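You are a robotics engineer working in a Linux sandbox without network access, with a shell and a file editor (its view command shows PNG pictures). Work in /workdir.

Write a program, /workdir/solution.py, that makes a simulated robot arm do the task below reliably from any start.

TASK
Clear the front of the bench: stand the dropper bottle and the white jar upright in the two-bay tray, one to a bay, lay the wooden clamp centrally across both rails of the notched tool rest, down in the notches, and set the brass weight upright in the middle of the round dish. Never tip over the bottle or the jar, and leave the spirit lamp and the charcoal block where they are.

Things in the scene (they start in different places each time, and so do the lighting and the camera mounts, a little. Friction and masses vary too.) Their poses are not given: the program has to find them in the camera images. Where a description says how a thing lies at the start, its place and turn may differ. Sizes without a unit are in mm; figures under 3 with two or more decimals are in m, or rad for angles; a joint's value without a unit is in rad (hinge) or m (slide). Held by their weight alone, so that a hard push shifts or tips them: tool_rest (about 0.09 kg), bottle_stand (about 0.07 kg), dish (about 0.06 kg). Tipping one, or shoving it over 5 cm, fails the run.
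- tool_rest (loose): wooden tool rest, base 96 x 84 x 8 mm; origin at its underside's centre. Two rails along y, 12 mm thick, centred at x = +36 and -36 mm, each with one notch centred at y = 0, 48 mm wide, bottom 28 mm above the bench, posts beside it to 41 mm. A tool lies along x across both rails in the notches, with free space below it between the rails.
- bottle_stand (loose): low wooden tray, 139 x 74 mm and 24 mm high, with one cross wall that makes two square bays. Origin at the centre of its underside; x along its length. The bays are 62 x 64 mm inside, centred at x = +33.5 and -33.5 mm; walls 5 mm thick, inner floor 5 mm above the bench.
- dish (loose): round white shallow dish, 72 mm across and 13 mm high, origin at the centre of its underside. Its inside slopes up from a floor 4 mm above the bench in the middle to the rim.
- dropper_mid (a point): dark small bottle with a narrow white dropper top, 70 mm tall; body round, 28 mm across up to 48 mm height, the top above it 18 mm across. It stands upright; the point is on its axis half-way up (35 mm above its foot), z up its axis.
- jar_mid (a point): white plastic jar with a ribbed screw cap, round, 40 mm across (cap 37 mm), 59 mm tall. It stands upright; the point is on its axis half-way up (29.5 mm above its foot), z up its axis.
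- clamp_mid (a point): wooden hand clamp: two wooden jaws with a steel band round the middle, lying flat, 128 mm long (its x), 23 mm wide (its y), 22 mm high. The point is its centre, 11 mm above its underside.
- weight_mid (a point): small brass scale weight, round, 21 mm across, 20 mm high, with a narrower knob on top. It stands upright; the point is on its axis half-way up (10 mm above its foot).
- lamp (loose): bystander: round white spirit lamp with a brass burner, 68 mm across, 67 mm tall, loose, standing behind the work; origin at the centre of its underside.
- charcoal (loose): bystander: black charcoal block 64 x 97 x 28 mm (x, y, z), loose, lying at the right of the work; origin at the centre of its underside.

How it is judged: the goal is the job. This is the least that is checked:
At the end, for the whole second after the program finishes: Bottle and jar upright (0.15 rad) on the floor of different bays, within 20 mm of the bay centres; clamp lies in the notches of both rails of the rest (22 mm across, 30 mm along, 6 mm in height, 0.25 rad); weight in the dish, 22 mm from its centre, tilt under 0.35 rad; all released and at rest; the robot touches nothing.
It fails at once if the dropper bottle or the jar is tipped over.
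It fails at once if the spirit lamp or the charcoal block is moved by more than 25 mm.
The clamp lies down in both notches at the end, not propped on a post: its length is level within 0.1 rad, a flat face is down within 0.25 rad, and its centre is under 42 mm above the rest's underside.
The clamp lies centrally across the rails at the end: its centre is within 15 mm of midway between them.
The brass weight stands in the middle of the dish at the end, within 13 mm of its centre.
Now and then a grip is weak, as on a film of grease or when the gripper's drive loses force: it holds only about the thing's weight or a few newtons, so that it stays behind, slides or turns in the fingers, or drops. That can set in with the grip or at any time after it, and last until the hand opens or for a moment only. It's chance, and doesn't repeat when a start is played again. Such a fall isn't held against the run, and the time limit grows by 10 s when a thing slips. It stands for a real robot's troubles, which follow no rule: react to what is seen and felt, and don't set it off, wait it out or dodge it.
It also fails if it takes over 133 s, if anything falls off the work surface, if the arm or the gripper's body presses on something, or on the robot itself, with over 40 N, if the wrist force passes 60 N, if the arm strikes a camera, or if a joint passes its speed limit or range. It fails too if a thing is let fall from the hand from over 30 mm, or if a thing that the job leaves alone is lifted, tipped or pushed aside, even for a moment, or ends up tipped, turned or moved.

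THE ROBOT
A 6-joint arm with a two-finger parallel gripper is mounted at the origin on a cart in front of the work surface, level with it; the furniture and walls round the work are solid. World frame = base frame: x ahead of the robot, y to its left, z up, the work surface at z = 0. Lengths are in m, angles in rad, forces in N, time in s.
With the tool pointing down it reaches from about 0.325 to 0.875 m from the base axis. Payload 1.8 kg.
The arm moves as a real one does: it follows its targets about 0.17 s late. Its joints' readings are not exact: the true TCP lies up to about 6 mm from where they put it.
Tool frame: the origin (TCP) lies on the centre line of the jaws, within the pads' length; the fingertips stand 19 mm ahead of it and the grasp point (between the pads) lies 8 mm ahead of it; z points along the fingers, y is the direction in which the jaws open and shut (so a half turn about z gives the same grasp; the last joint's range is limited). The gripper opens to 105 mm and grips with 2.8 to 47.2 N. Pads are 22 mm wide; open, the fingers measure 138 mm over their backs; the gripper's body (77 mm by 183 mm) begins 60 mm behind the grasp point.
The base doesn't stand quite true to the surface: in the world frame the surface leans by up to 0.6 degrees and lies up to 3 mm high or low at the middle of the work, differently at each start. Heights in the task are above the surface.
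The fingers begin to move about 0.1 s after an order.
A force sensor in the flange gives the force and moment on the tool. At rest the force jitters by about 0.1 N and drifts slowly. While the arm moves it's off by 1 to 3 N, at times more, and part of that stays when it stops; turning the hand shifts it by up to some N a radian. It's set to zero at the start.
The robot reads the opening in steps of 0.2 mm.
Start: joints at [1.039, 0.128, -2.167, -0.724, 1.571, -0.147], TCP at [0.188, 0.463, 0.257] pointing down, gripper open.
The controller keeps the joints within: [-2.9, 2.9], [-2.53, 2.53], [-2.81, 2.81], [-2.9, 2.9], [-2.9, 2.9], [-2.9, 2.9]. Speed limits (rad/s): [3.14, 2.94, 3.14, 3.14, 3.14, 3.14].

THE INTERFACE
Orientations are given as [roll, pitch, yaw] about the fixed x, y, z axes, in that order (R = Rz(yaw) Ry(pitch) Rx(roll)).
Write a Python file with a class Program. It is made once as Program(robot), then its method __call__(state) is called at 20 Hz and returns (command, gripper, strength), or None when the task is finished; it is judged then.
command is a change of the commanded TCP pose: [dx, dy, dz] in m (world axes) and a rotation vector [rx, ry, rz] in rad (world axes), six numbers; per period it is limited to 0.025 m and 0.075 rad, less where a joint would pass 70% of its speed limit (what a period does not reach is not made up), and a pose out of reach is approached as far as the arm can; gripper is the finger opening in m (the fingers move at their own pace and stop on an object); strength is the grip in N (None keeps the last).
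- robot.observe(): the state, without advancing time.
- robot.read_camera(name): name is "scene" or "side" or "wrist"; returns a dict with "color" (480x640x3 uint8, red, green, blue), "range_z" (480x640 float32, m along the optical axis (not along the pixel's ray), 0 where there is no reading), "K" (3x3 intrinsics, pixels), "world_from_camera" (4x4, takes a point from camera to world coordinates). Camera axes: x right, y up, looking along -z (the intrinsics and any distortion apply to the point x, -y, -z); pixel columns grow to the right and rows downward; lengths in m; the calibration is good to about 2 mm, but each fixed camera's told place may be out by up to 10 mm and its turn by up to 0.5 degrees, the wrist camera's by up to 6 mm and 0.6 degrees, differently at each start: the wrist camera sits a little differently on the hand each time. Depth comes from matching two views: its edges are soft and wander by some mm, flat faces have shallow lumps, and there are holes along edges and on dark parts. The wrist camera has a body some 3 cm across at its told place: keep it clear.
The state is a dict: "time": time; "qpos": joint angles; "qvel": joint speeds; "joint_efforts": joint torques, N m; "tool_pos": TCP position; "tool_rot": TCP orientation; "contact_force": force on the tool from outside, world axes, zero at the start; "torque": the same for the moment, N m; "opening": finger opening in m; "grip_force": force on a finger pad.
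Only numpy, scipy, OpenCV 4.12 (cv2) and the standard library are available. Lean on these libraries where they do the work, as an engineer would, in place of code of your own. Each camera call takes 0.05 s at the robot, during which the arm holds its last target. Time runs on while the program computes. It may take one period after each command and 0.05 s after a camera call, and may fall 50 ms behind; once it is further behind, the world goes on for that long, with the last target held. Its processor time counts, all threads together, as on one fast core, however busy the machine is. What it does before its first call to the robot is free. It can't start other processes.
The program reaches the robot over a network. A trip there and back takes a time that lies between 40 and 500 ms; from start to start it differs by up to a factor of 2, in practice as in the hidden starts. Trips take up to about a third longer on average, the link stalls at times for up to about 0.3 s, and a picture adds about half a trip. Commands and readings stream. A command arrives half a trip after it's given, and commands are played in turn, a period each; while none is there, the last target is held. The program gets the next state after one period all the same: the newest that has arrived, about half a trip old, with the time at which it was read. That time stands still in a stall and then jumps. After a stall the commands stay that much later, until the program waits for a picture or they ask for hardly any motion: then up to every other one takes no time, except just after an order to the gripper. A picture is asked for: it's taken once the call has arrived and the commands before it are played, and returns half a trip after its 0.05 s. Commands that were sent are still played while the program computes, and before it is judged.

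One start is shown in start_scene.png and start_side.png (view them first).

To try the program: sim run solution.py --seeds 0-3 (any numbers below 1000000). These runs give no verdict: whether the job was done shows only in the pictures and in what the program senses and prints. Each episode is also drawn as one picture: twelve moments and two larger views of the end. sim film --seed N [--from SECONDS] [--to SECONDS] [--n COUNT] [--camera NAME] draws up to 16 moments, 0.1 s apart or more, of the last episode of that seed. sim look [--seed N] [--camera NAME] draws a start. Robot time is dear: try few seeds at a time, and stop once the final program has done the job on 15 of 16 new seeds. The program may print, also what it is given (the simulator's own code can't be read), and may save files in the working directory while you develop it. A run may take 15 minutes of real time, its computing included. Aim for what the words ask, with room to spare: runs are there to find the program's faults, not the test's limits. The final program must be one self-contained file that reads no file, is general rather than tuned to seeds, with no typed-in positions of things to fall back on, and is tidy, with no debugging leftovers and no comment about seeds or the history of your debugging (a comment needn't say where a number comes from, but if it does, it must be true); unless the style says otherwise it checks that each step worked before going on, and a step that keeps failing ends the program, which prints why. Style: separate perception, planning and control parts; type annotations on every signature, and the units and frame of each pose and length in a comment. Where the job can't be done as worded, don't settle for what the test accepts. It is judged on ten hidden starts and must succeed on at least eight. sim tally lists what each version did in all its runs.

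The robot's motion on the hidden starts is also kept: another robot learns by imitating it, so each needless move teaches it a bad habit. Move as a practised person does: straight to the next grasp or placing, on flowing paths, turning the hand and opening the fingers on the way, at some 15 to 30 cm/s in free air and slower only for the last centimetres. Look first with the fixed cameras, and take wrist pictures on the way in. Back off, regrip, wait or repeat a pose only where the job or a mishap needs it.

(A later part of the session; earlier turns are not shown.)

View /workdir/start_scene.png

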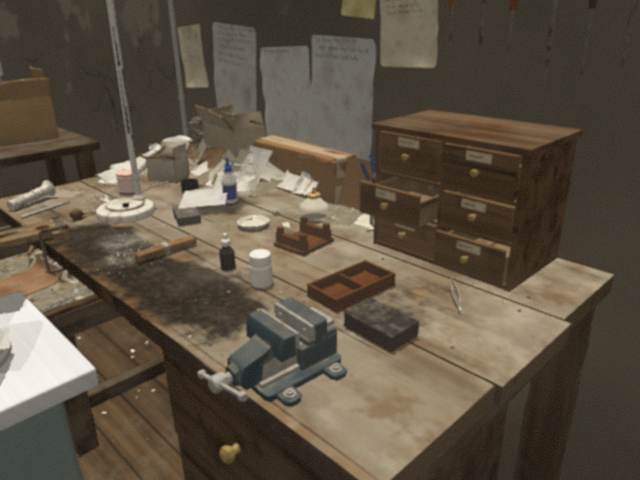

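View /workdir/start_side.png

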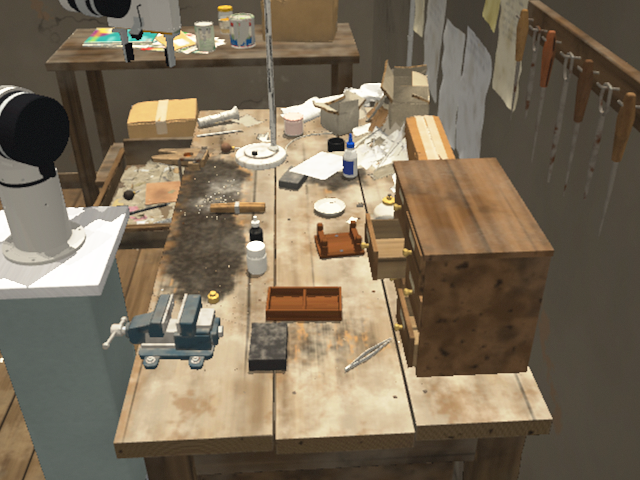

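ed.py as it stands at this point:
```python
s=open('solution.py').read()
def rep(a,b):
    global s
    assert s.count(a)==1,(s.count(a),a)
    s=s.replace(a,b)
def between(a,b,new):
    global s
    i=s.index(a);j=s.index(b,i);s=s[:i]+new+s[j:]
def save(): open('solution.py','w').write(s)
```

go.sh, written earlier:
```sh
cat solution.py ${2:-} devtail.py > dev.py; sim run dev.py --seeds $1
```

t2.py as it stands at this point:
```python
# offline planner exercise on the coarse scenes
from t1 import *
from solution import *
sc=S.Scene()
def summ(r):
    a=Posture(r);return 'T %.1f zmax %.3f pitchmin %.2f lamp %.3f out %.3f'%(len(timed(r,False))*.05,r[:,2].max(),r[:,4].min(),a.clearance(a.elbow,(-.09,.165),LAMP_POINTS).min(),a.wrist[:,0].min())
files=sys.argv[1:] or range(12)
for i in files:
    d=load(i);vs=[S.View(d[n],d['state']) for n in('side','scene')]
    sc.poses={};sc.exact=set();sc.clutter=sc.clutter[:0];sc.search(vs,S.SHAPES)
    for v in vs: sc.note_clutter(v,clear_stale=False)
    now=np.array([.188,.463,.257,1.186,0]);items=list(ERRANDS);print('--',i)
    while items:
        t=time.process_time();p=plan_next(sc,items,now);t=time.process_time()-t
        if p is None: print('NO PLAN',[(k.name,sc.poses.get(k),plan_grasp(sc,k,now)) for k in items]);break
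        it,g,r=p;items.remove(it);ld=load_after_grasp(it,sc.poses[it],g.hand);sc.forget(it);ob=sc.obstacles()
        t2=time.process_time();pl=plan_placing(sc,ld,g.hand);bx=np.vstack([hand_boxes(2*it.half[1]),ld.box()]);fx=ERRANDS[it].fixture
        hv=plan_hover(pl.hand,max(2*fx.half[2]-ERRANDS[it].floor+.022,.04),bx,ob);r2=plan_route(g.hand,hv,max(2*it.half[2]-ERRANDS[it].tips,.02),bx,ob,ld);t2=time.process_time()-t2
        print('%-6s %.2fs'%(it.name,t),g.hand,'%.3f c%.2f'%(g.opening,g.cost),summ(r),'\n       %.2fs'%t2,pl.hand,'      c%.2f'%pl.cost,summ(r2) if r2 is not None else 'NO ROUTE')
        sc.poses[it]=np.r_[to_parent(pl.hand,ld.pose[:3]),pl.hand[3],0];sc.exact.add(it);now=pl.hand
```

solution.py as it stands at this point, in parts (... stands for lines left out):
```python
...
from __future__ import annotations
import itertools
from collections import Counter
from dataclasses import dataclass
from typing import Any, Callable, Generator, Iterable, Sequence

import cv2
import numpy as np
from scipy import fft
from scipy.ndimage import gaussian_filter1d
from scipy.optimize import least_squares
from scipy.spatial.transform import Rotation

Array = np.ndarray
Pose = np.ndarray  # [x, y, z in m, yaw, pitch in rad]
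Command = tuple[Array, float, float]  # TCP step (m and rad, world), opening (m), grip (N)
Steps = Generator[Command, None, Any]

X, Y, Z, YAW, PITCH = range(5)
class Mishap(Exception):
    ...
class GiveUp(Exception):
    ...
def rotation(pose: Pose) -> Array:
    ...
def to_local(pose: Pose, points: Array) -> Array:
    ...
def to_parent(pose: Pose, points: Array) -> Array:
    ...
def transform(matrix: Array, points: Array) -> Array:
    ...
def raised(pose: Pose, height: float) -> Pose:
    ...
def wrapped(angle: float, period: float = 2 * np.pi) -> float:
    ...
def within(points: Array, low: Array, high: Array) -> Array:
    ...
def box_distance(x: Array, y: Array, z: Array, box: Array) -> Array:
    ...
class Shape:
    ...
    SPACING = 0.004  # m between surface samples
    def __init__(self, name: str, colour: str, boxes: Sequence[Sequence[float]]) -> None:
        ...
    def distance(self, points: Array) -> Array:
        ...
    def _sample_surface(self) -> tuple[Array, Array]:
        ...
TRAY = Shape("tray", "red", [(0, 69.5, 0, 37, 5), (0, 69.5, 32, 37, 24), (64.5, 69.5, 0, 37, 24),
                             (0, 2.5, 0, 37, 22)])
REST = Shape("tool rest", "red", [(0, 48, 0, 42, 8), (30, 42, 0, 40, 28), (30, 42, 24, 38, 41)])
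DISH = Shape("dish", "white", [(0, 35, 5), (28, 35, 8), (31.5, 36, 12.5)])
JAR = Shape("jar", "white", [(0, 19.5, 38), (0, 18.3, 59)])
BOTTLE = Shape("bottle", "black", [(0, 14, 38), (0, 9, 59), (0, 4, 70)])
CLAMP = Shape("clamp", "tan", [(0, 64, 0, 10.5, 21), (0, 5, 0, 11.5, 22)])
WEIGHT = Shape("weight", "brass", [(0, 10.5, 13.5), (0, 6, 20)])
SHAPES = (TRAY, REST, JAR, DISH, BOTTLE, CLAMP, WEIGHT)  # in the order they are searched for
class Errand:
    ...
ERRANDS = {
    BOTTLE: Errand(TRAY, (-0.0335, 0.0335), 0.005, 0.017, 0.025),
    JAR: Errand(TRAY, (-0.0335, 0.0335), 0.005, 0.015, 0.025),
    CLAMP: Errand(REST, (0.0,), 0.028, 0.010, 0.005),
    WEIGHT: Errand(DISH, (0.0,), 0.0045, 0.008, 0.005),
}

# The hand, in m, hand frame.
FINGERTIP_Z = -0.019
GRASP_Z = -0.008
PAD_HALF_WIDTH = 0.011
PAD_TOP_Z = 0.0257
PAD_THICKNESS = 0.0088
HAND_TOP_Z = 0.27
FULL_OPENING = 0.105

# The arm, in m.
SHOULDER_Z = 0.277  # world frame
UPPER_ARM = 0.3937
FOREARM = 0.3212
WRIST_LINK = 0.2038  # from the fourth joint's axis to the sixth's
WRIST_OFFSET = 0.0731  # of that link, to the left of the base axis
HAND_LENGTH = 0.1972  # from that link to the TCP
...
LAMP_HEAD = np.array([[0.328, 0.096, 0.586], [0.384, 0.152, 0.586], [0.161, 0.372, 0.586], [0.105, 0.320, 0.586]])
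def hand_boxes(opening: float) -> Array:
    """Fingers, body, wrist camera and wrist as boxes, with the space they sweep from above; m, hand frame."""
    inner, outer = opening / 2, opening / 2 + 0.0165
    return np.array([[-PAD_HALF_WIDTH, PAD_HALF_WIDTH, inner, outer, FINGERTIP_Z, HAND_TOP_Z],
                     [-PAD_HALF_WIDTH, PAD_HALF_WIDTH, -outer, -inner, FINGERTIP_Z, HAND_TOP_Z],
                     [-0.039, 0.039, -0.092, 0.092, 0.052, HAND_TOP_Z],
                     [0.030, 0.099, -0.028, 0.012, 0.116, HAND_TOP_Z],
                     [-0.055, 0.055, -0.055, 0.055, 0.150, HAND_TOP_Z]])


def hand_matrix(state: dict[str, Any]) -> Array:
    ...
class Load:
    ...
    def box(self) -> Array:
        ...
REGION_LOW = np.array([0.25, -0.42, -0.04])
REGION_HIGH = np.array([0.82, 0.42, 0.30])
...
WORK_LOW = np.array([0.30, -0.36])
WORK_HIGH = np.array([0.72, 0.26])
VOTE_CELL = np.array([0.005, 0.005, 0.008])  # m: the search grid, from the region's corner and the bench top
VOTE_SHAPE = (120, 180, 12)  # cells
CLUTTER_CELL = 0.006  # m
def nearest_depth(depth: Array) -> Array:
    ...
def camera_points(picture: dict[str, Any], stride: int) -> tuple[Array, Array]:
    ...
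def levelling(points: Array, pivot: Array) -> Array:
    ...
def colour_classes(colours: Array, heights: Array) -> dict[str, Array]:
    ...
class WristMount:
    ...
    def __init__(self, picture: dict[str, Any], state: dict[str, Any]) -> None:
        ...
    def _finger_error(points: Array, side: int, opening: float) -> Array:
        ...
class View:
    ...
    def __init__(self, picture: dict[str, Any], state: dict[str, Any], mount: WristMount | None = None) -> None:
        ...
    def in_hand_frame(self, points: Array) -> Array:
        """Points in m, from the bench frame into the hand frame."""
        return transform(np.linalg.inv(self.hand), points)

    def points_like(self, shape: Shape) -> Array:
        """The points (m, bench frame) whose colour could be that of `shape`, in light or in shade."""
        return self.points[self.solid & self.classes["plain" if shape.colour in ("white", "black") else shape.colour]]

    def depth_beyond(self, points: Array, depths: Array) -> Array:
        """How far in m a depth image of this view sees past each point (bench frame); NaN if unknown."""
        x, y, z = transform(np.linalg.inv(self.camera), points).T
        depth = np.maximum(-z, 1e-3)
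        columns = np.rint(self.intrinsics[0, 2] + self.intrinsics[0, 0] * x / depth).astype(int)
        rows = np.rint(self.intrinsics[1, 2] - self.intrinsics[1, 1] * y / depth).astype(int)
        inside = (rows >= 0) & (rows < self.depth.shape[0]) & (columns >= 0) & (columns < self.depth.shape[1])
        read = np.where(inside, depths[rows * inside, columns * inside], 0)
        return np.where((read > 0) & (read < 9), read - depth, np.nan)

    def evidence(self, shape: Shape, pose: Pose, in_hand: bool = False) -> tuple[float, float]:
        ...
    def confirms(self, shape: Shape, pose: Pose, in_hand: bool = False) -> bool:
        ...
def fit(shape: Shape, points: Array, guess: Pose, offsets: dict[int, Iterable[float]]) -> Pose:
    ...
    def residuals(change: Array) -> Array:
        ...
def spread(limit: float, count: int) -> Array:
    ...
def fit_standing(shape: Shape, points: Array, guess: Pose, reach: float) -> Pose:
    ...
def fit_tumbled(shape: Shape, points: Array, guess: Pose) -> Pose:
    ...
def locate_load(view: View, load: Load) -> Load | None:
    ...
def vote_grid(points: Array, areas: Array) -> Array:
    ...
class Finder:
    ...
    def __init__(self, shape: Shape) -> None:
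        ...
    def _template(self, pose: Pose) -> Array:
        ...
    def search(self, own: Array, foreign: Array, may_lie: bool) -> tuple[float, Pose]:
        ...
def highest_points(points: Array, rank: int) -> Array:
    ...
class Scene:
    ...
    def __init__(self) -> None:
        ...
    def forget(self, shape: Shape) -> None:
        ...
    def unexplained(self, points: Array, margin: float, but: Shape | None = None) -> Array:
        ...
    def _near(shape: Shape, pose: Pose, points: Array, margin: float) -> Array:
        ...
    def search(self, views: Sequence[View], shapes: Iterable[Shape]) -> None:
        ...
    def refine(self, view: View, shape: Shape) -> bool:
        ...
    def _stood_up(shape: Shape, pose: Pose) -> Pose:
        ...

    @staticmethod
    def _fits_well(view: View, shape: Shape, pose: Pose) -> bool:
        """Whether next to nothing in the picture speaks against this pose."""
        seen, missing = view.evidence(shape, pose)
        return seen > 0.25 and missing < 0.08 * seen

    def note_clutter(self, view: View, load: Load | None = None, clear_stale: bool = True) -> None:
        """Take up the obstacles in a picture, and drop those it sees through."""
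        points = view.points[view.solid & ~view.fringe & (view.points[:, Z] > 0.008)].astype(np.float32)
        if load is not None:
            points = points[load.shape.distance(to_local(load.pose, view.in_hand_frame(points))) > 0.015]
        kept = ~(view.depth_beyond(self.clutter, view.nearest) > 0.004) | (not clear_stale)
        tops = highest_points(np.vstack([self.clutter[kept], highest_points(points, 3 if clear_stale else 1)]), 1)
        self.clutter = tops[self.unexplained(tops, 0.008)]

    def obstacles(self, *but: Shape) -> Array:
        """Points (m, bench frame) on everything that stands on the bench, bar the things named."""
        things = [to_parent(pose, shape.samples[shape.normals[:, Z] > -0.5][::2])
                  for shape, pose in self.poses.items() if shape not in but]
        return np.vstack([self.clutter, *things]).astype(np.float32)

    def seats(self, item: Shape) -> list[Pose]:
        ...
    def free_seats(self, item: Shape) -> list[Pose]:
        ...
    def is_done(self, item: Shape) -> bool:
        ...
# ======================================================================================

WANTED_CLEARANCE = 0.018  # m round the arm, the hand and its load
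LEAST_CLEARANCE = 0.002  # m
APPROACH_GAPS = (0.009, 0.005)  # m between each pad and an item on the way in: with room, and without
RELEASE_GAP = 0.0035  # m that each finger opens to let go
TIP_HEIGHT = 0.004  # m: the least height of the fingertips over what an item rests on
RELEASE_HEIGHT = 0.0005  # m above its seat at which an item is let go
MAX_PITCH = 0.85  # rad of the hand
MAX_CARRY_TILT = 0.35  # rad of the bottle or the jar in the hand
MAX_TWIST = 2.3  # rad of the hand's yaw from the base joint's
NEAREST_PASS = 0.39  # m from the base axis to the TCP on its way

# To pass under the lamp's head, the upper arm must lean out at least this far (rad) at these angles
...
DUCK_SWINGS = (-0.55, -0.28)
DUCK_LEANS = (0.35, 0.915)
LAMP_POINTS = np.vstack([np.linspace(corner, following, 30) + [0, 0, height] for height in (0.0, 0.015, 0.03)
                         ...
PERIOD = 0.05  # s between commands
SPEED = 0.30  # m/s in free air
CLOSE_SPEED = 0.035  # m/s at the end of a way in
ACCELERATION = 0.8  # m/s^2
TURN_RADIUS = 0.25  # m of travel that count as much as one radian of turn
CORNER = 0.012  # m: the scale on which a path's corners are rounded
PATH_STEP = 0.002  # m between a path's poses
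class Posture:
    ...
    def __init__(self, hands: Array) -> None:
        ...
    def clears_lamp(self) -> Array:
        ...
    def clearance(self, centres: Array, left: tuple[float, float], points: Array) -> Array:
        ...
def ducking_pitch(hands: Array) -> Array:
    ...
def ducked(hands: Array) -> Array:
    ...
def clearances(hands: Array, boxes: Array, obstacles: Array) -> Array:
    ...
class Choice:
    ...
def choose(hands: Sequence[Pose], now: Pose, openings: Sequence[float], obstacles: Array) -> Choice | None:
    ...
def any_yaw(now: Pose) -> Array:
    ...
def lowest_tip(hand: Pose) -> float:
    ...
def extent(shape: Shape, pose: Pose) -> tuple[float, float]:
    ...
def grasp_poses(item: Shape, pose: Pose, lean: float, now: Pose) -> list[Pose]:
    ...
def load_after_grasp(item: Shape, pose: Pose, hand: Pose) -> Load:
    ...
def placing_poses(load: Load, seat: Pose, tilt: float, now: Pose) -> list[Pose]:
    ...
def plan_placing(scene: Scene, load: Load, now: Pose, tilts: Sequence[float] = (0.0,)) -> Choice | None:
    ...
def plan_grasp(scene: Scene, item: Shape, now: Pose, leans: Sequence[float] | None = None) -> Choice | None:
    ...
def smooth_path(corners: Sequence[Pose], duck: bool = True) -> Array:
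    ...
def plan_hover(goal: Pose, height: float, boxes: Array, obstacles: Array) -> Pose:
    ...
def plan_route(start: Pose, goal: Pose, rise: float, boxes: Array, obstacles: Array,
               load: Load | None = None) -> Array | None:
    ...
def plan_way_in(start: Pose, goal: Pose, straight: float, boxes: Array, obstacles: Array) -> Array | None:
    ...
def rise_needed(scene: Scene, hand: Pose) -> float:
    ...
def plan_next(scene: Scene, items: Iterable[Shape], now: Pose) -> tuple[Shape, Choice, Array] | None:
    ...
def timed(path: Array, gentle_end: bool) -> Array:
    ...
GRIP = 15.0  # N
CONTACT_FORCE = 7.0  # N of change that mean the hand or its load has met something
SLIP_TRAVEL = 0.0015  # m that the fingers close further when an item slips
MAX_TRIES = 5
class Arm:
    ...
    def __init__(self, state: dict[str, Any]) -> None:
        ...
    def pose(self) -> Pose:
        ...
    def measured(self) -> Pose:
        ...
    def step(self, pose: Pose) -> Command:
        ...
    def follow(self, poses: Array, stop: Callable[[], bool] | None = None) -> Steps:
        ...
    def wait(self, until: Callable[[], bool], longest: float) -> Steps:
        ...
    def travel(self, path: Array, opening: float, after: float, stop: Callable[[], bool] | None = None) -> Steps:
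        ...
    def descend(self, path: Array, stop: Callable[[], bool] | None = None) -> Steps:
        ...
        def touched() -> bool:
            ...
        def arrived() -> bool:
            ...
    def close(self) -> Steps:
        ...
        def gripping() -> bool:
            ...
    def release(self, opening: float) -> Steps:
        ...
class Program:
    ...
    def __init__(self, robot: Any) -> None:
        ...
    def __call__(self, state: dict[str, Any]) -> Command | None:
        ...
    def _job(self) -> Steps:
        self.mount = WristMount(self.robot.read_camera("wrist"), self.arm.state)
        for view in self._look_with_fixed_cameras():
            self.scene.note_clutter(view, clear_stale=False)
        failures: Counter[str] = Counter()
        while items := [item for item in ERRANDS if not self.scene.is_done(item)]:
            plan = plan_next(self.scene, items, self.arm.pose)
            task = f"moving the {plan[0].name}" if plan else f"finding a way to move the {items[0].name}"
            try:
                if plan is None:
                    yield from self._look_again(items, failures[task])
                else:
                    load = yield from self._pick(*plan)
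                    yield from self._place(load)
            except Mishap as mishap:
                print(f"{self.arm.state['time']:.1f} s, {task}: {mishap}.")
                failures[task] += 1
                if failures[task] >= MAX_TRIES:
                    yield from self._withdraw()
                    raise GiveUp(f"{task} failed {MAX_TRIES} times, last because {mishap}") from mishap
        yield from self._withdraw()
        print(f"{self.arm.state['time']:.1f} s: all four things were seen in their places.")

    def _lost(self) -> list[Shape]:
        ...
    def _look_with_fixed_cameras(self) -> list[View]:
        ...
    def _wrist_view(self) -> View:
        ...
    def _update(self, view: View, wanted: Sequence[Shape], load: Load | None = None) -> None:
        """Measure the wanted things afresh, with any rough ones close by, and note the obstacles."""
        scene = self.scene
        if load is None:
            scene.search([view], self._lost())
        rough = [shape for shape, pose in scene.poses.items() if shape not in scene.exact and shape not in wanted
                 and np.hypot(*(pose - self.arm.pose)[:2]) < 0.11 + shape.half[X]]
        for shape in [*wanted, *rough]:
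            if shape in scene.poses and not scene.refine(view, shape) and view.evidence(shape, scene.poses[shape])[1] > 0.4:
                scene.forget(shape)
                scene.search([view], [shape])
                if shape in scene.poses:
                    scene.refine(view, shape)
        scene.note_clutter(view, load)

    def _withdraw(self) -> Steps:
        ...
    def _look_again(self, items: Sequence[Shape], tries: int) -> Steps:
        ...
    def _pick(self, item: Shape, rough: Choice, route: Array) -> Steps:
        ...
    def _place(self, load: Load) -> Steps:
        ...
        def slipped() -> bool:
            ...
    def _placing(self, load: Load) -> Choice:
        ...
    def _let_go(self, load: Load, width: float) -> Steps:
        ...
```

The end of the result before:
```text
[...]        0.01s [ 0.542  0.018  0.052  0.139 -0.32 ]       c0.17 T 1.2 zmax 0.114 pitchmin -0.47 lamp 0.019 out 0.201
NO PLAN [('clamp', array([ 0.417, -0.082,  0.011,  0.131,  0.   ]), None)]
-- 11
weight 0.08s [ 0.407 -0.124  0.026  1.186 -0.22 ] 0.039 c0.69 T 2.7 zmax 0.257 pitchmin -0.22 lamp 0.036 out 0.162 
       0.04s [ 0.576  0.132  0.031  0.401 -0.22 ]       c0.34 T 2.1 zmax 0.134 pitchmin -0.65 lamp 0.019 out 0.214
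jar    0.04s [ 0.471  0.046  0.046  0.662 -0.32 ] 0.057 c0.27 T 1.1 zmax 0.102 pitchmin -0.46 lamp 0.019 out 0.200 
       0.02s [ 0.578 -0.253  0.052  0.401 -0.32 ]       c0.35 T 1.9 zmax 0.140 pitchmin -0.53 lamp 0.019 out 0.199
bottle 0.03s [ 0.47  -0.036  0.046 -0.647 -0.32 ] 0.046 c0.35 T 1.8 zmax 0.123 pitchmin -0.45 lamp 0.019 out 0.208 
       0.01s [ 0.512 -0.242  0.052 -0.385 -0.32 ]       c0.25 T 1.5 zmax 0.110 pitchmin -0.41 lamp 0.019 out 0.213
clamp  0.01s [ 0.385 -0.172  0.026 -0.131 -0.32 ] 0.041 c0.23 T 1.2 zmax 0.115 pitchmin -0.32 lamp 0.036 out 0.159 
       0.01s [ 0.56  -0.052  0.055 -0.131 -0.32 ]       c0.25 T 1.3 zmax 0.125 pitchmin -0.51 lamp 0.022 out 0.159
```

```bash
cd /workdir; cat >> t2.py <<'E'
    if items and len(sys.argv)>1:
        it=items[0];print(sc.poses[ERRANDS[it].fixture])
        for lean in (0.3,0.15,0,-.12,-.22,-.32,-.42):
            for h in grasp_poses(it,sc.poses[it],lean,now):
                if abs(h[3])<1.5:
                    q=[x for x in placing_poses(load_after_grasp(it,sc.poses[it],h),sc.seats(it)[0],0,h) if abs(x[3])<1.5][0]
                    for x,ob in((h,sc.obstacles(it)),(q,sc.obstacles(it,REST))): print(lean,x,Posture(x).possible,'%.2f'%Posture(raised(x,.015)).lean_lacking,clearances(x[None],hand_boxes(.033),ob))
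E
export OMP_NUM_THREADS=1 OPENBLAS_NUM_THREADS=1; python3 t2.py 2 6 10 | grep -v "zmax"
```

```text
-- 2
NO PLAN [('clamp', array([ 0.407, -0.227,  0.011,  2.749,  0.   ]), None)]
[ 0.538 -0.092  0.021  3.011  0.   ]
0.3 [ 0.41  -0.228  0.026 -0.393  0.3  ] True -0.28 [[-0.    -0.     0.004  0.036  0.036  0.036  0.036]]
0.3 [ 0.54  -0.093  0.055 -0.131  0.3  ] True 0.25 [[0.036 0.036 0.036 0.023 0.036 0.036 0.036]]
0.15 [ 0.409 -0.228  0.025 -0.393  0.15 ] True -0.33 [[-0.    -0.     0.001  0.036  0.036  0.036  0.036]]
0.15 [ 0.539 -0.093  0.054 -0.131  0.15 ] True 0.22 [[0.036 0.036 0.036 0.036 0.036 0.036 0.036]]
0 [ 0.407 -0.227  0.024 -0.393  0.   ] True -0.43 [[-0.    -0.    -0.002  0.036  0.036  0.036  0.036]]
0 [ 0.538 -0.092  0.053 -0.131  0.   ] True 0.15 [[0.036 0.036 0.036 0.036 0.036 0.036 0.036]]
-0.12 [ 0.407 -0.227  0.025 -0.393 -0.12 ] True -0.54 [[-0.    -0.    -0.     0.036  0.036  0.036  0.036]]
-0.12 [ 0.537 -0.092  0.054 -0.131 -0.12 ] True 0.07 [[0.036 0.036 0.036 0.036 0.036 0.036 0.036]]
-0.22 [ 0.406 -0.227  0.026 -0.393 -0.22 ] True -0.65 [[-0.    -0.     0.001  0.036  0.036  0.036  0.036]]
-0.22 [ 0.536 -0.092  0.054 -0.131 -0.22 ] True -0.01 [[0.036 0.036 0.036 0.036 0.036 0.036 0.036]]
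-0.32 [ 0.405 -0.227  0.026 -0.393 -0.32 ] True -0.76 [[-0.    -0.     0.001  0.036  0.036  0.036  0.036]]
-0.32 [ 0.535 -0.092  0.055 -0.131 -0.32 ] True -0.11 [[0.036 0.036 0.036 0.036 0.036 0.036 0.036]]
-0.42 [ 0.404 -0.226  0.027 -0.393 -0.42 ] True -0.88 [[-0.    -0.    -0.003  0.036  0.036  0.036  0.036]]
-0.42 [ 0.534 -0.092  0.055 -0.131 -0.42 ] True -0.22 [[0.036 0.036 0.036 0.036 0.036 0.036 0.036]]
-- 6
NO PLAN [('clamp', array([0.478, 0.133, 0.011, 0.   , 0.   ]), None)]
[ 0.617 -0.242  0.021  0.     0.   ]
0.3 [0.48  0.133 0.026 0.    0.3  ] True 0.26 [[0.001 0.036 0.036 0.036 0.036 0.036 0.036]]
0.3 [ 0.62  -0.242  0.055  0.     0.3  ] True -0.27 [[ 0.009  0.014 -0.019 -0.02  -0.014  0.036  0.036]]
0.15 [0.479 0.133 0.025 0.    0.15 ] True 0.22 [[-0.001  0.036  0.036  0.036  0.036  0.036  0.036]]
0.15 [ 0.619 -0.242  0.054  0.     0.15 ] True -0.29 [[ 0.024  0.03  -0.005 -0.019  0.019  0.036  0.036]]
0 [0.478 0.133 0.024 0.    0.   ] True 0.14 [[-0.001  0.036  0.036  0.036  0.036  0.036  0.036]]
0 [ 0.617 -0.242  0.053  0.     0.   ] True -0.35 [[0.035 0.036 0.007 0.005 0.036 0.036 0.036]]
-0.12 [ 0.477  0.133  0.025  0.    -0.12 ] True 0.04 [[-0.001  0.036  0.036  0.036  0.036  0.036  0.036]]
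-0.12 [ 0.617 -0.242  0.054  0.    -0.12 ] True -0.41 [[0.036 0.036 0.015 0.027 0.036 0.036 0.036]]
-0.22 [ 0.476  0.133  0.026  0.    -0.22 ] True -0.05 [[-0.001  0.036  0.036  0.036  0.036  0.036  0.036]]
-0.22 [ 0.616 -0.242  0.054  0.    -0.22 ] True -0.48 [[0.036 0.036 0.022 0.035 0.036 0.036 0.036]]
-0.32 [ 0.475  0.133  0.026  0.    -0.32 ] True -0.15 [[-0.001  0.036  0.036  0.036  0.036  0.036  0.036]]
-0.32 [ 0.615 -0.242  0.055  0.    -0.32 ] True -0.55 [[0.036 0.036 0.028 0.036 0.036 0.036 0.036]]
-0.42 [ 0.474  0.133  0.027  0.    -0.42 ] True -0.26 [[-0.001  0.036  0.036  0.036  0.036  0.036  0.036]]
-0.42 [ 0.614 -0.242  0.055  0.    -0.42 ] True -0.64 [[0.036 0.036 0.035 0.036 0.036 0.036 0.036]]
-- 10
NO PLAN [('clamp', array([ 0.417, -0.082,  0.011,  0.131,  0.   ]), None)]
[ 0.542 -0.207  0.021  3.011  0.   ]
0.3 [ 0.42  -0.082  0.026  0.131  0.3  ] True 0.25 [[-0.     0.     0.032  0.036  0.036  0.036  0.036]]
0.3 [ 0.545 -0.208  0.055 -0.131  0.3  ] True -0.16 [[ 0.036  0.036  0.036 -0.005  0.036  0.036  0.036]]
0.15 [ 0.419 -0.082  0.025  0.131  0.15 ] True 0.12 [[-0.     0.     0.036  0.036  0.036  0.036  0.036]]
0.15 [ 0.544 -0.208  0.054 -0.131  0.15 ] True -0.19 [[0.036 0.036 0.036 0.015 0.036 0.036 0.036]]
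0 [ 0.417 -0.082  0.024  0.131  0.   ] True -0.07 [[-0.     0.     0.036  0.036  0.036  0.036  0.036]]
0 [ 0.542 -0.207  0.053 -0.131  0.   ] True -0.27 [[0.036 0.036 0.036 0.036 0.036 0.036 0.036]]
-0.12 [ 0.417 -0.083  0.025  0.131 -0.12 ] True -0.26 [[-0.     0.     0.036  0.036  0.036  0.036  0.036]]
-0.12 [ 0.542 -0.207  0.054 -0.131 -0.12 ] True -0.35 [[0.036 0.036 0.036 0.036 0.036 0.036 0.036]]
-0.22 [ 0.416 -0.083  0.026  0.131 -0.22 ] True -0.45 [[-0.     0.     0.036  0.036  0.036  0.036  0.036]]
-0.22 [ 0.541 -0.207  0.054 -0.131 -0.22 ] True -0.43 [[0.036 0.036 0.036 0.036 0.036 0.036 0.036]]
-0.32 [ 0.415 -0.083  0.026  0.131 -0.32 ] True -0.64 [[-0.     0.     0.036  0.036  0.036  0.036  0.036]]
-0.32 [ 0.54  -0.207  0.055 -0.131 -0.32 ] True -0.53 [[0.036 0.036 0.036 0.036 0.036 0.036 0.036]]
-0.42 [ 0.414 -0.083  0.027  0.131 -0.42 ] True -0.84 [[-0.     0.     0.036  0.036  0.036  0.036  0.036]]
-0.42 [ 0.539 -0.207  0.055 -0.131 -0.42 ] True -0.64 [[0.036 0.036 0.036 0.036 0.036 0.036 0.036]]
```

```bash
cd /workdir; cat > p8.py <<'E'
from ed import *
between("    def note_clutter","    def obstacles",'''    def sketch_clutter(self, views: Sequence[View]) -> None:
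        """Take up the obstacles in the fixed cameras' pictures, without the stray points behind edges."""
        tops = highest_points(np.vstack([view.obstacle_points(0.018) for view in views]), 1)
        tops = tops[self.unexplained(tops, 0.008)]
        self.clutter = tops[KDTree(tops[:, :2]).query_ball_point(tops[:, :2], 0.013, return_length=True) >= 6]

    def update_clutter(self, view: View, load: Load | None) -> None:
        """Take up the obstacles in a wrist picture, and drop those it sees through."""
        points = view.obstacle_points(0.008)
        if load is not None:
            points = points[load.shape.distance(to_local(load.pose, view.in_hand_frame(points))) > 0.015]
        kept = self.clutter[~(view.depth_beyond(self.clutter, view.nearest) > 0.004)]
        tops = highest_points(np.vstack([kept, highest_points(points, 3)]), 1)
        self.clutter = tops[self.unexplained(tops, 0.008)]

''')
rep("    def depth_beyond",'''    def obstacle_points(self, height: float) -> Array:
        """The trustworthy points (m, bench frame) over `height` m above the bench."""
        return self.points[self.solid & ~self.fringe & (self.points[:, Z] > height)]

    def depth_beyond''')
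rep("from scipy.spatial.transform","from scipy.spatial import KDTree\nfrom scipy.spatial.transform")
rep('''        for view in self._look_with_fixed_cameras():
            self.scene.note_clutter(view, clear_stale=False)
''','''        self.scene.sketch_clutter(self._look_with_fixed_cameras())
''')
rep("scene.note_clutter(view, load)","scene.update_clutter(view, load)")
save()
E
python3 p8.py; sed -i 's/for v in vs: sc.note_clutter(v,clear_stale=False)/sc.sketch_clutter(vs)/' t1.py t2.py; export OMP_NUM_THREADS=1 OPENBLAS_NUM_THREADS=1; python3 t2.py | grep -B1 "NO "
cat > touch.py <<'E'

def _job(self):
    f=open('/workdir/data/touch.txt','w');arm=self.arm
    self.mount = WristMount(self.robot.read_camera("wrist"), self.arm.state)
    arm.opening=0.03
    def go(*p): yield from arm.follow(timed(smooth_path([arm.pose,*map(np.array,p)],False),False))
    def down(tag,z):
        yield from arm.wait(lambda:False,0.6);calm=arm.state['contact_force']
        def stop():
            print(tag,arm.pose[2].round(4),arm.measured()[2].round(4),(arm.state['contact_force']-calm).round(1),file=f,flush=True)
            return arm.state['contact_force'][2]-calm[2]>3
        yield from arm.follow(np.linspace(arm.pose,raised(arm.pose,z-arm.pose[2]),int((arm.pose[2]-z)/0.0003)),stop)
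        for i in range(4): stop(); yield arm.step(arm.pose)
    yield from go([.42,-.15,.25,0,0],[.58,-.14,.16,0,0])
    yield from arm.wait(lambda:False,0.3)
    v=self._wrist_view();P=v.obstacle_points(0.1);P=P[(P[:,0]<0.695)&(P[:,1]<-0.18)];print('drawer',len(P),np.percentile(P,[5,50,95],axis=0),file=f)
    yield from go([.6,-.13,.08,0,0]);v=self._wrist_view()
    yield from go([.6,-.13,.024,0,0]);yield from down('tip',0.014)
    yield from go([.59,-.13,.12,0,0],[.595,-.23,.12,1.57,0],[.595,-.23,.095,1.57,0]);yield from down('body',0.05)
    yield from go([.595,-.23,.12,1.57,0])
Program._job=_job
E
cat solution.py touch.py > dev.py; sim run dev.py --seeds 3; head -4 data/touch.txt; grep tip data/touch.txt | tail -14; grep body data/touch.txt | tail -16
```

```text
       0.01s [ 0.602  0.032  0.052  0.139 -0.32 ]       c0.22 T 1.3 zmax 0.117 pitchmin -0.48 lamp 0.019 out 0.189
NO PLAN [('clamp', array([ 0.407, -0.227,  0.011,  2.749,  0.   ]), None)]
seed 3: ran (15.19 s)
  peaks (forces smoothed over 0.04 s; joint_speed as a share of its limit): {'wrist_N': 47.7, 'joint_speed': 0.4}
seed 3 drawn, picture: /workdir/pics/film_21_3.png
1 run
drawer 1345 [[ 0.66625315 -0.2514314   0.12451836]
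 [ 0.67672122 -0.22224812  0.14998071]
 [ 0.68027927 -0.18413484  0.15120716]]
tip 0.024 0.0254 [0. 0. 0.]
tip 0.0206 0.0237 [-0.6 -0.5 -0.3]
tip 0.0202 0.0233 [-0.1 -0.4  0.2]
tip 0.0199 0.0225 [-0.3 -0.5 -0.4]
tip 0.0196 0.0222 [-0.9 -0.5 -0.5]
tip 0.0193 0.0221 [ 0.1 -0.  -0. ]
tip 0.019 0.022 [-0.5 -0.2 -0.2]
tip 0.0187 0.0218 [-0.6 -0.3 -0.2]
tip 0.0184 0.0218 [-0.6 -0.3 -0.2]
tip 0.0181 0.0211 [-0.6 -0.2 -0.1]
tip 0.0178 0.021 [-9.4  1.5 11.2]
tip 0.0178 0.021 [-9.4  1.5 11.2]
tip 0.0178 0.0209 [-13.3   2.2  15. ]
tip 0.0178 0.0209 [-14.    2.4  15.6]
tip 0.0178 0.0209 [-17.1   2.8  19.1]
body 0.0829 0.0862 [ 0.3 -0.   0.3]
body 0.0826 0.0859 [0.7 0.1 0.5]
body 0.0823 0.0855 [0.6 0.1 0.2]
body 0.082 0.0853 [0.8 0.1 0.1]
body 0.0817 0.085 [0.6 0.  0.2]
body 0.0814 0.0847 [ 0.7 -0.1  0.3]
body 0.0811 0.0844 [ 0.6 -0.1  0.4]
body 0.0808 0.0841 [0.4 0.2 0.3]
body 0.0805 0.0838 [1.  0.3 0.3]
body 0.0802 0.0837 [0.3 0.3 2. ]
body 0.0799 0.0837 [-0.2  0.4  2.5]
body 0.0796 0.0836 [-1.   0.9  4.1]
body 0.0796 0.0836 [-1.   0.9  4.1]
body 0.0796 0.0835 [-1.7  0.4  6.2]
body 0.0796 0.0835 [-1.4  0.9  7.4]
body 0.0796 0.0834 [-2.1  0.9  8.5]
```

```bash
cd /workdir; cat > p9.py <<'E'
from ed import *
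rep("PAD_TOP_Z = 0.0257","PAD_TOP_Z = 0.0273")
rep("                     [-0.039, 0.039, -0.092, 0.092, 0.052, HAND_TOP_Z],","                     [-0.025, 0.025, -outer - 0.022, outer + 0.022, 0.050, HAND_TOP_Z],\n                     [-0.039, 0.039, -0.092, 0.092, 0.063, HAND_TOP_Z],")
rep("Fingers, body, wrist camera and wrist as boxes, with the space they sweep from above; m, hand frame.","Fingers, their slides, body, camera and wrist as boxes that reach to the top of the hand; m, hand frame.")
rep("RELEASE_HEIGHT = 0.0005","RELEASE_HEIGHT = 0.0003")
save()
E
python3 p9.py; export OMP_NUM_THREADS=1 OPENBLAS_NUM_THREADS=1; python3 t2.py | grep -B1 "NO "; rm runs/*; bash go.sh 0-1; cat runs/*.txt
```

```text
seed 0: ran (29.64 s, 0.9 s of it while the program computed)
  peaks (forces smoothed over 0.04 s; joint_speed as a share of its limit): {'wrist_N': 6.71, 'joint_speed': 0.56}
  printed:
    9.6 s, moving the clamp: it is not where it was expected.
    17.6 s, moving the clamp: it is not where it was expected.
    25.9 s, moving the clamp: it is not where it was expected.
    27.2 s, moving the clamp: it is not where it was expected.
    28.2 s, moving the clamp: it is not where it was expected.
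    Stopping, the job is not done: moving the clamp failed 5 times, last because it is not where it was expected.
    /workdir/runs/r15093411.pkl
    bottle [-1.4  1.2  0.3]; jar [-0.   0.8  0.9]; weight [1.  0.9 2.8]; 
seed 1: ran (30.17 s, 0.61 s of it while the program computed)
  peaks (forces smoothed over 0.04 s; joint_speed as a share of its limit): {'wrist_N': 6.57, 'joint_speed': 0.56}
  printed:
    23.9 s, moving the clamp: it is not where it was expected.
    25.2 s, moving the clamp: it is not where it was expected.
    26.3 s, moving the clamp: it is not where it was expected.
    27.5 s, moving the clamp: it is not where it was expected.
    28.7 s, moving the clamp: it is not where it was expected.
    Stopping, the job is not done: moving the clamp failed 5 times, last because it is not where it was expected.
    /workdir/runs/r15096717.pkl
    bottle [ 1.  -1.1  0.5]; jar [0.8 0.3 0.9]; weight [1.  0.9 2.9]; 
seed 0 drawn, picture: /workdir/pics/film_23_0.png
seed 1 drawn, picture: /workdir/pics/film_23_1.png
2 run
   cpu 0.201
3.95 pic 3 [ 0.4211 -0.0186  0.0736  0.6624 -0.2429] bench 0.0023 open 0.0390 grip 0.0 [ 3.4 -1.4  1. ]
   refine weight True [ 0.4227 -0.0185  0.0102  0.      0.    ] d= [ 0.2 -1.   0.2] ev 0.88 0.00
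   refine clamp False [0.4575 0.0375 0.011  2.8798 0.    ] d= [0. 0. 0.] ev 0.54 0.27
6.91 pic 4 [ 0.5862 -0.0423  0.0745 -0.123  -0.3168] bench 0.0000 open 0.0185 grip 15.0 [ 5.7 -6.3  2.4]
   load weight [-0.0025  0.     -0.0173  0.      0.2231] (array([-0.0025,  0.    , -0.0174,  0.    ,  0.2231]), '0.75 0.00')
   refine dish True [ 0.5867 -0.0494  0.0063  0.      0.    ] d= [-0.8 -6.9  0. ] ev 0.53 0.00
   refine tray False [0.5675 0.1175 0.012  0.1309 0.    ] d= [0. 0. 0.] ev 0.19 0.08
   refine clamp False [0.4575 0.0375 0.011  2.8798 0.    ] d= [0. 0. 0.] ev 0.00 0.00
8.21 pic 5 [ 0.5853 -0.0492  0.0326 -0.123  -0.2231] bench -0.0001 open 0.0279 grip 0.0 [ 6.3 -6.7  2.4]
   refine weight True [ 0.5877 -0.0485  0.0173 -0.123   0.    ] d= [1.  0.9 2.5] ev 0.81 0.00
   refine tray False [0.5675 0.1175 0.012  0.1309 0.    ] d= [0. 0. 0.] ev 0.02 0.02
   refine tool rest True [ 0.5948 -0.2013  0.0205  2.975   0.    ] d= [2.3 1.2 0. ] ev 0.35 0.01
   refine clamp False [0.4575 0.0375 0.011  2.8798 0.    ] d= [0. 0. 0.] ev 0.00 0.00
   cpu 0.085
9.62 pic 6 [ 0.4558  0.038   0.0738 -0.2618 -0.2647] bench 0.0020 open 0.0410 grip 0.0 [ 6.8 -7.8  2.5]
   refine clamp False [0.4575 0.0375 0.011  2.8798 0.    ] d= [0. 0. 0.] ev 0.55 0.26
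   refine tray True [0.5643 0.1233 0.012  0.0928 0.    ] d= [-3.2  5.8  0. ] ev 0.72 0.01
   cpu 0.073
11.03 pic 7 [ 0.3901 -0.1518  0.1136 -0.2618 -0.32  ] bench 0.0019 open 0.0460 grip 0.0 [ 6.  -8.4  2.7]
   refine bottle True [ 0.3964 -0.1523  0.0343  0.      0.    ] d= [ 3.9  0.2 -0.7] ev 0.61 0.00
   refine jar True [ 0.4303 -0.2362  0.0298  0.      0.    ] d= [2.8 1.3 0.3] ev 0.75 0.01
   cpu 0.068
14.62 pic 8 [ 0.5954  0.1264  0.0954  0.     -0.3988] bench 0.0008 open 0.0271 grip 15.0 [ 5.9 -6.1  2.5]
   load bottle [-0.002   0.     -0.0131  0.      0.3236] (array([-0.0031,  0.    , -0.0132,  0.    ,  0.3236]), '0.58 0.00')
   refine tray True [0.5632 0.1228 0.012  0.0918 0.    ] d= [-1.1 -0.5  0. ] ev 0.38 0.01
   refine clamp False [0.4575 0.0425 0.011  3.0107 0.    ] d= [0. 0. 0.] ev 0.00 0.00
15.91 pic 9 [ 0.5953  0.1259  0.0538  0.     -0.3236] bench 0.0008 open 0.0348 grip 0.0 [ 6.  -5.5  2.5]
   refine bottle True [0.5966 0.1269 0.0403 0.     0.    ] d= [0.1 0.9 0. ] ev 0.52 0.03
   refine clamp False [0.4575 0.0425 0.011  3.0107 0.    ] d= [0. 0. 0.] ev 0.00 0.00
   cpu 0.056
17.61 pic 10 [ 0.4558  0.0427  0.0746 -0.1309 -0.2598] bench 0.0021 open 0.0410 grip 0.0 [ 5.9 -6.2  1.8]
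   refine clamp False [0.4575 0.0425 0.011  3.0107 0.    ] d= [0. 0. 0.] ev 0.40 0.43
   refine clamp False [0.4575 0.0325 0.011  3.0107 0.    ] d= [0. 0. 0.] ev 0.57 0.15
   cpu 0.062
19.29 pic 11 [ 0.428  -0.2352  0.104  -0.3927 -0.32  ] bench 0.0009 open 0.0571 grip 0.0 [ 5.4 -9.4  2.1]
   refine jar True [ 0.4308 -0.234   0.0296  0.      0.    ] d= [ 0.5  2.2 -0.2] ev 0.70 0.12
   cpu 0.051
22.97 pic 12 [ 0.5274  0.1201  0.0934 -0.1309 -0.402 ] bench 0.0016 open 0.0392 grip 15.0 [ 5.3 -7.1  2.4]
   load jar [-0.0035  0.     -0.0181  0.      0.3227] (array([-0.005 ,  0.    , -0.0178,  0.    ,  0.3236]), '0.77 0.06')
   refine tray True [0.5647 0.1229 0.012  0.0832 0.    ] d= [1.5 0.  0. ] ev 0.44 0.00
24.47 pic 13 [ 0.5304  0.1202  0.0535 -0.1309 -0.3236] bench 0.0014 open 0.0462 grip 0.0 [ 6.2 -6.8  2.6]
   refine jar True [ 0.5313  0.1209  0.0354 -0.1309  0.    ] d= [-0.   0.8  0.6] ev 0.74 0.09
   refine clamp True [0.456  0.0334 0.0099 2.9878 0.    ] d= [ 3.5  5.9 -1.1] ev 0.34 0.03
   cpu 0.071
25.92 pic 14 [ 0.4543  0.0337  0.0742 -0.1538 -0.2537] bench 0.0021 open 0.0410 grip 0.0 [ 6.3 -7.1  1.8]
   refine clamp False [0.456  0.0334 0.0099 2.9878 0.    ] d= [0. 0. 0.] ev 0.60 0.19
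   cpu 0.052
27.18 pic 17 [ 0.4508  0.043   0.0759 -0.2618 -0.2596] bench 0.0022 open 0.0410 grip 0.0 [ 6.3 -8.1  2.1]
   refine clamp False [0.4525 0.0425 0.011  2.8798 0.    ] d= [0. 0. 0.] ev 0.42 0.43
   refine clamp False [0.4525 0.0375 0.011  3.0107 0.    ] d= [0. 0. 0.] ev 0.54 0.26
   cpu 0.056
28.18 pic 20 [ 0.4558  0.038   0.0759 -0.2618 -0.2647] bench 0.0022 open 0.0410 grip 0.0 [ 6.  -7.8  1.6]
   refine clamp False [0.4575 0.0375 0.011  2.8798 0.    ] d= [0. 0. 0.] ev 0.57 0.28
   cpu 0.176
4.27 pic 3 [ 0.4859 -0.0632  0.0778  0.4006 -0.2222] bench -0.0019 open 0.0390 grip 0.0 [-4.3 -1.4 -0.6]
   refine weight True [ 0.4821 -0.0652  0.0103  0.      0.    ] d= [-5.4 -2.7  0.3] ev 0.81 0.00
   refine bottle True [0.4624 0.0252 0.0352 0.     0.    ] d= [-5.1  2.7  0.2] ev 0.72 0.00
   refine clamp True [ 0.4528 -0.1658  0.0098  0.3739  0.    ] d= [-4.7 -3.3 -1.2] ev 0.29 0.07
   cpu 0.041
7.40 pic 4 [ 0.6465 -0.0674  0.0752 -0.123  -0.2748] bench -0.0049 open 0.0191 grip 15.0 [-6.9 -0.1 -1.2]
   load weight [-0.0028  0.     -0.0172  0.      0.2233] (array([-0.0041,  0.    , -0.0168,  0.    ,  0.2233]), '0.81 0.00')
   refine dish True [ 0.6414 -0.0729  0.0063  0.      0.    ] d= [-6.1 -5.4  0. ] ev 0.49 0.00
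8.93 pic 5 [ 0.6417 -0.073   0.0322 -0.123  -0.2233] bench -0.0049 open 0.0279 grip 0.0 [-7.3  0.3 -0.6]
   refine weight True [ 0.6424 -0.0721  0.0174 -0.123   0.    ] d= [1.  0.9 2.6] ev 0.81 0.00
   cpu 0.055
10.59 pic 6 [ 0.4607  0.0254  0.11   -0.123  -0.3869] bench -0.0018 open 0.0460 grip 0.0 [-7.4  0.4 -1.4]
   refine bottle True [0.4633 0.0257 0.035  0.     0.    ] d= [ 1.   0.6 -0.2] ev 0.58 0.03
14.46 pic 7 [ 0.5894 -0.2523  0.0956 -0.123  -0.2222] bench -0.0042 open 0.0275 grip 15.0 [-7.1  0.7 -1.5]
   load bottle [-0.001   0.     -0.0119  0.      0.2222] (array([-0.0023,  0.    , -0.0111,  0.    ,  0.2346]), '0.55 0.06')
   refine tray True [ 0.556 -0.252  0.012 -0.006  0.   ] d= [-1.5  0.5  0. ] ev 0.44 0.01
   cpu 0.041
15.91 pic 8 [ 0.5891 -0.2521  0.0517 -0.123  -0.2346] bench -0.0044 open 0.0350 grip 0.0 [-7.2  0.8 -0.7]
   refine bottle True [ 0.5904 -0.2533  0.0405 -0.123   0.    ] d= [ 1.  -1.1  0.2] ev 0.61 0.03
   cpu 0.046
17.72 pic 9 [ 0.4175 -0.2425  0.0969 -0.6466  0.    ] bench -0.0013 open 0.0571 grip 0.0 [-7.6  2.9 -0.3]
   refine jar True [ 0.4151 -0.2399  0.0299  0.      0.    ] d= [-2.4  2.6  0.4] ev 0.84 0.03
20.61 pic 10 [ 0.5222 -0.2517  0.0932 -0.3848 -0.0024] bench -0.0030 open 0.0392 grip 15.0 [-7.5  0.6 -0.7]
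   load jar [ 0.0002  0.     -0.0157  0.      0.0024] (array([-0.0005,  0.    , -0.0154,  0.    ,  0.0024]), '0.88 0.03')
   refine tray True [ 0.5559 -0.2514  0.012  -0.0253  0.    ] d= [-0.   0.6  0. ] ev 0.61 0.00
22.03 pic 11 [ 0.5229 -0.2507  0.0503 -0.3848 -0.0024] bench -0.0031 open 0.0462 grip 0.0 [-7.3  1.5  0.1]
   refine jar True [ 0.5233 -0.2502  0.0354 -0.3848  0.    ] d= [0.8 0.3 0.6] ev 0.85 0.04
   cpu 0.045
23.85 pic 12 [ 0.4504 -0.1667  0.0736  0.3739 -0.32  ] bench -0.0012 open 0.0410 grip 0.0 [-4.6 -1.7 -0.7]
   refine clamp False [ 0.4528 -0.1658  0.0098  0.3739  0.    ] d= [0. 0. 0.] ev 0.61 0.20
   cpu 0.068
25.18 pic 15 [ 0.4552 -0.1635  0.0763  0.3927 -0.32  ] bench -0.0010 open 0.0410 grip 0.0 [-4.5 -0.9 -0.8]
   refine clamp False [ 0.4575 -0.1625  0.011   0.3927  0.    ] d= [0. 0. 0.] ev 0.58 0.21
   cpu 0.070
26.32 pic 18 [ 0.4552 -0.1635  0.0766  0.3927 -0.32  ] bench -0.0011 open 0.0410 grip 0.0 [-4.5 -1.4 -1. ]
   refine clamp False [ 0.4575 -0.1625  0.011   0.3927  0.    ] d= [0. 0. 0.] ev 0.56 0.19
   cpu 0.071
27.52 pic 21 [ 0.4552 -0.1635  0.0765  0.3927 -0.32  ] bench -0.0011 open 0.0410 grip 0.0 [-5.1 -1.4 -1.2]
   refine clamp False [ 0.4575 -0.1625  0.011   0.3927  0.    ] d= [0. 0. 0.] ev 0.55 0.19
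   cpu 0.067
28.70 pic 24 [ 0.4552 -0.1635  0.0765  0.3927 -0.32  ] bench -0.0011 open 0.0410 grip 0.0 [-4.6 -1.6 -1.4]
   refine clamp False [ 0.4575 -0.1625  0.011   0.3927  0.    ] d= [0. 0. 0.] ev 0.57 0.22
```

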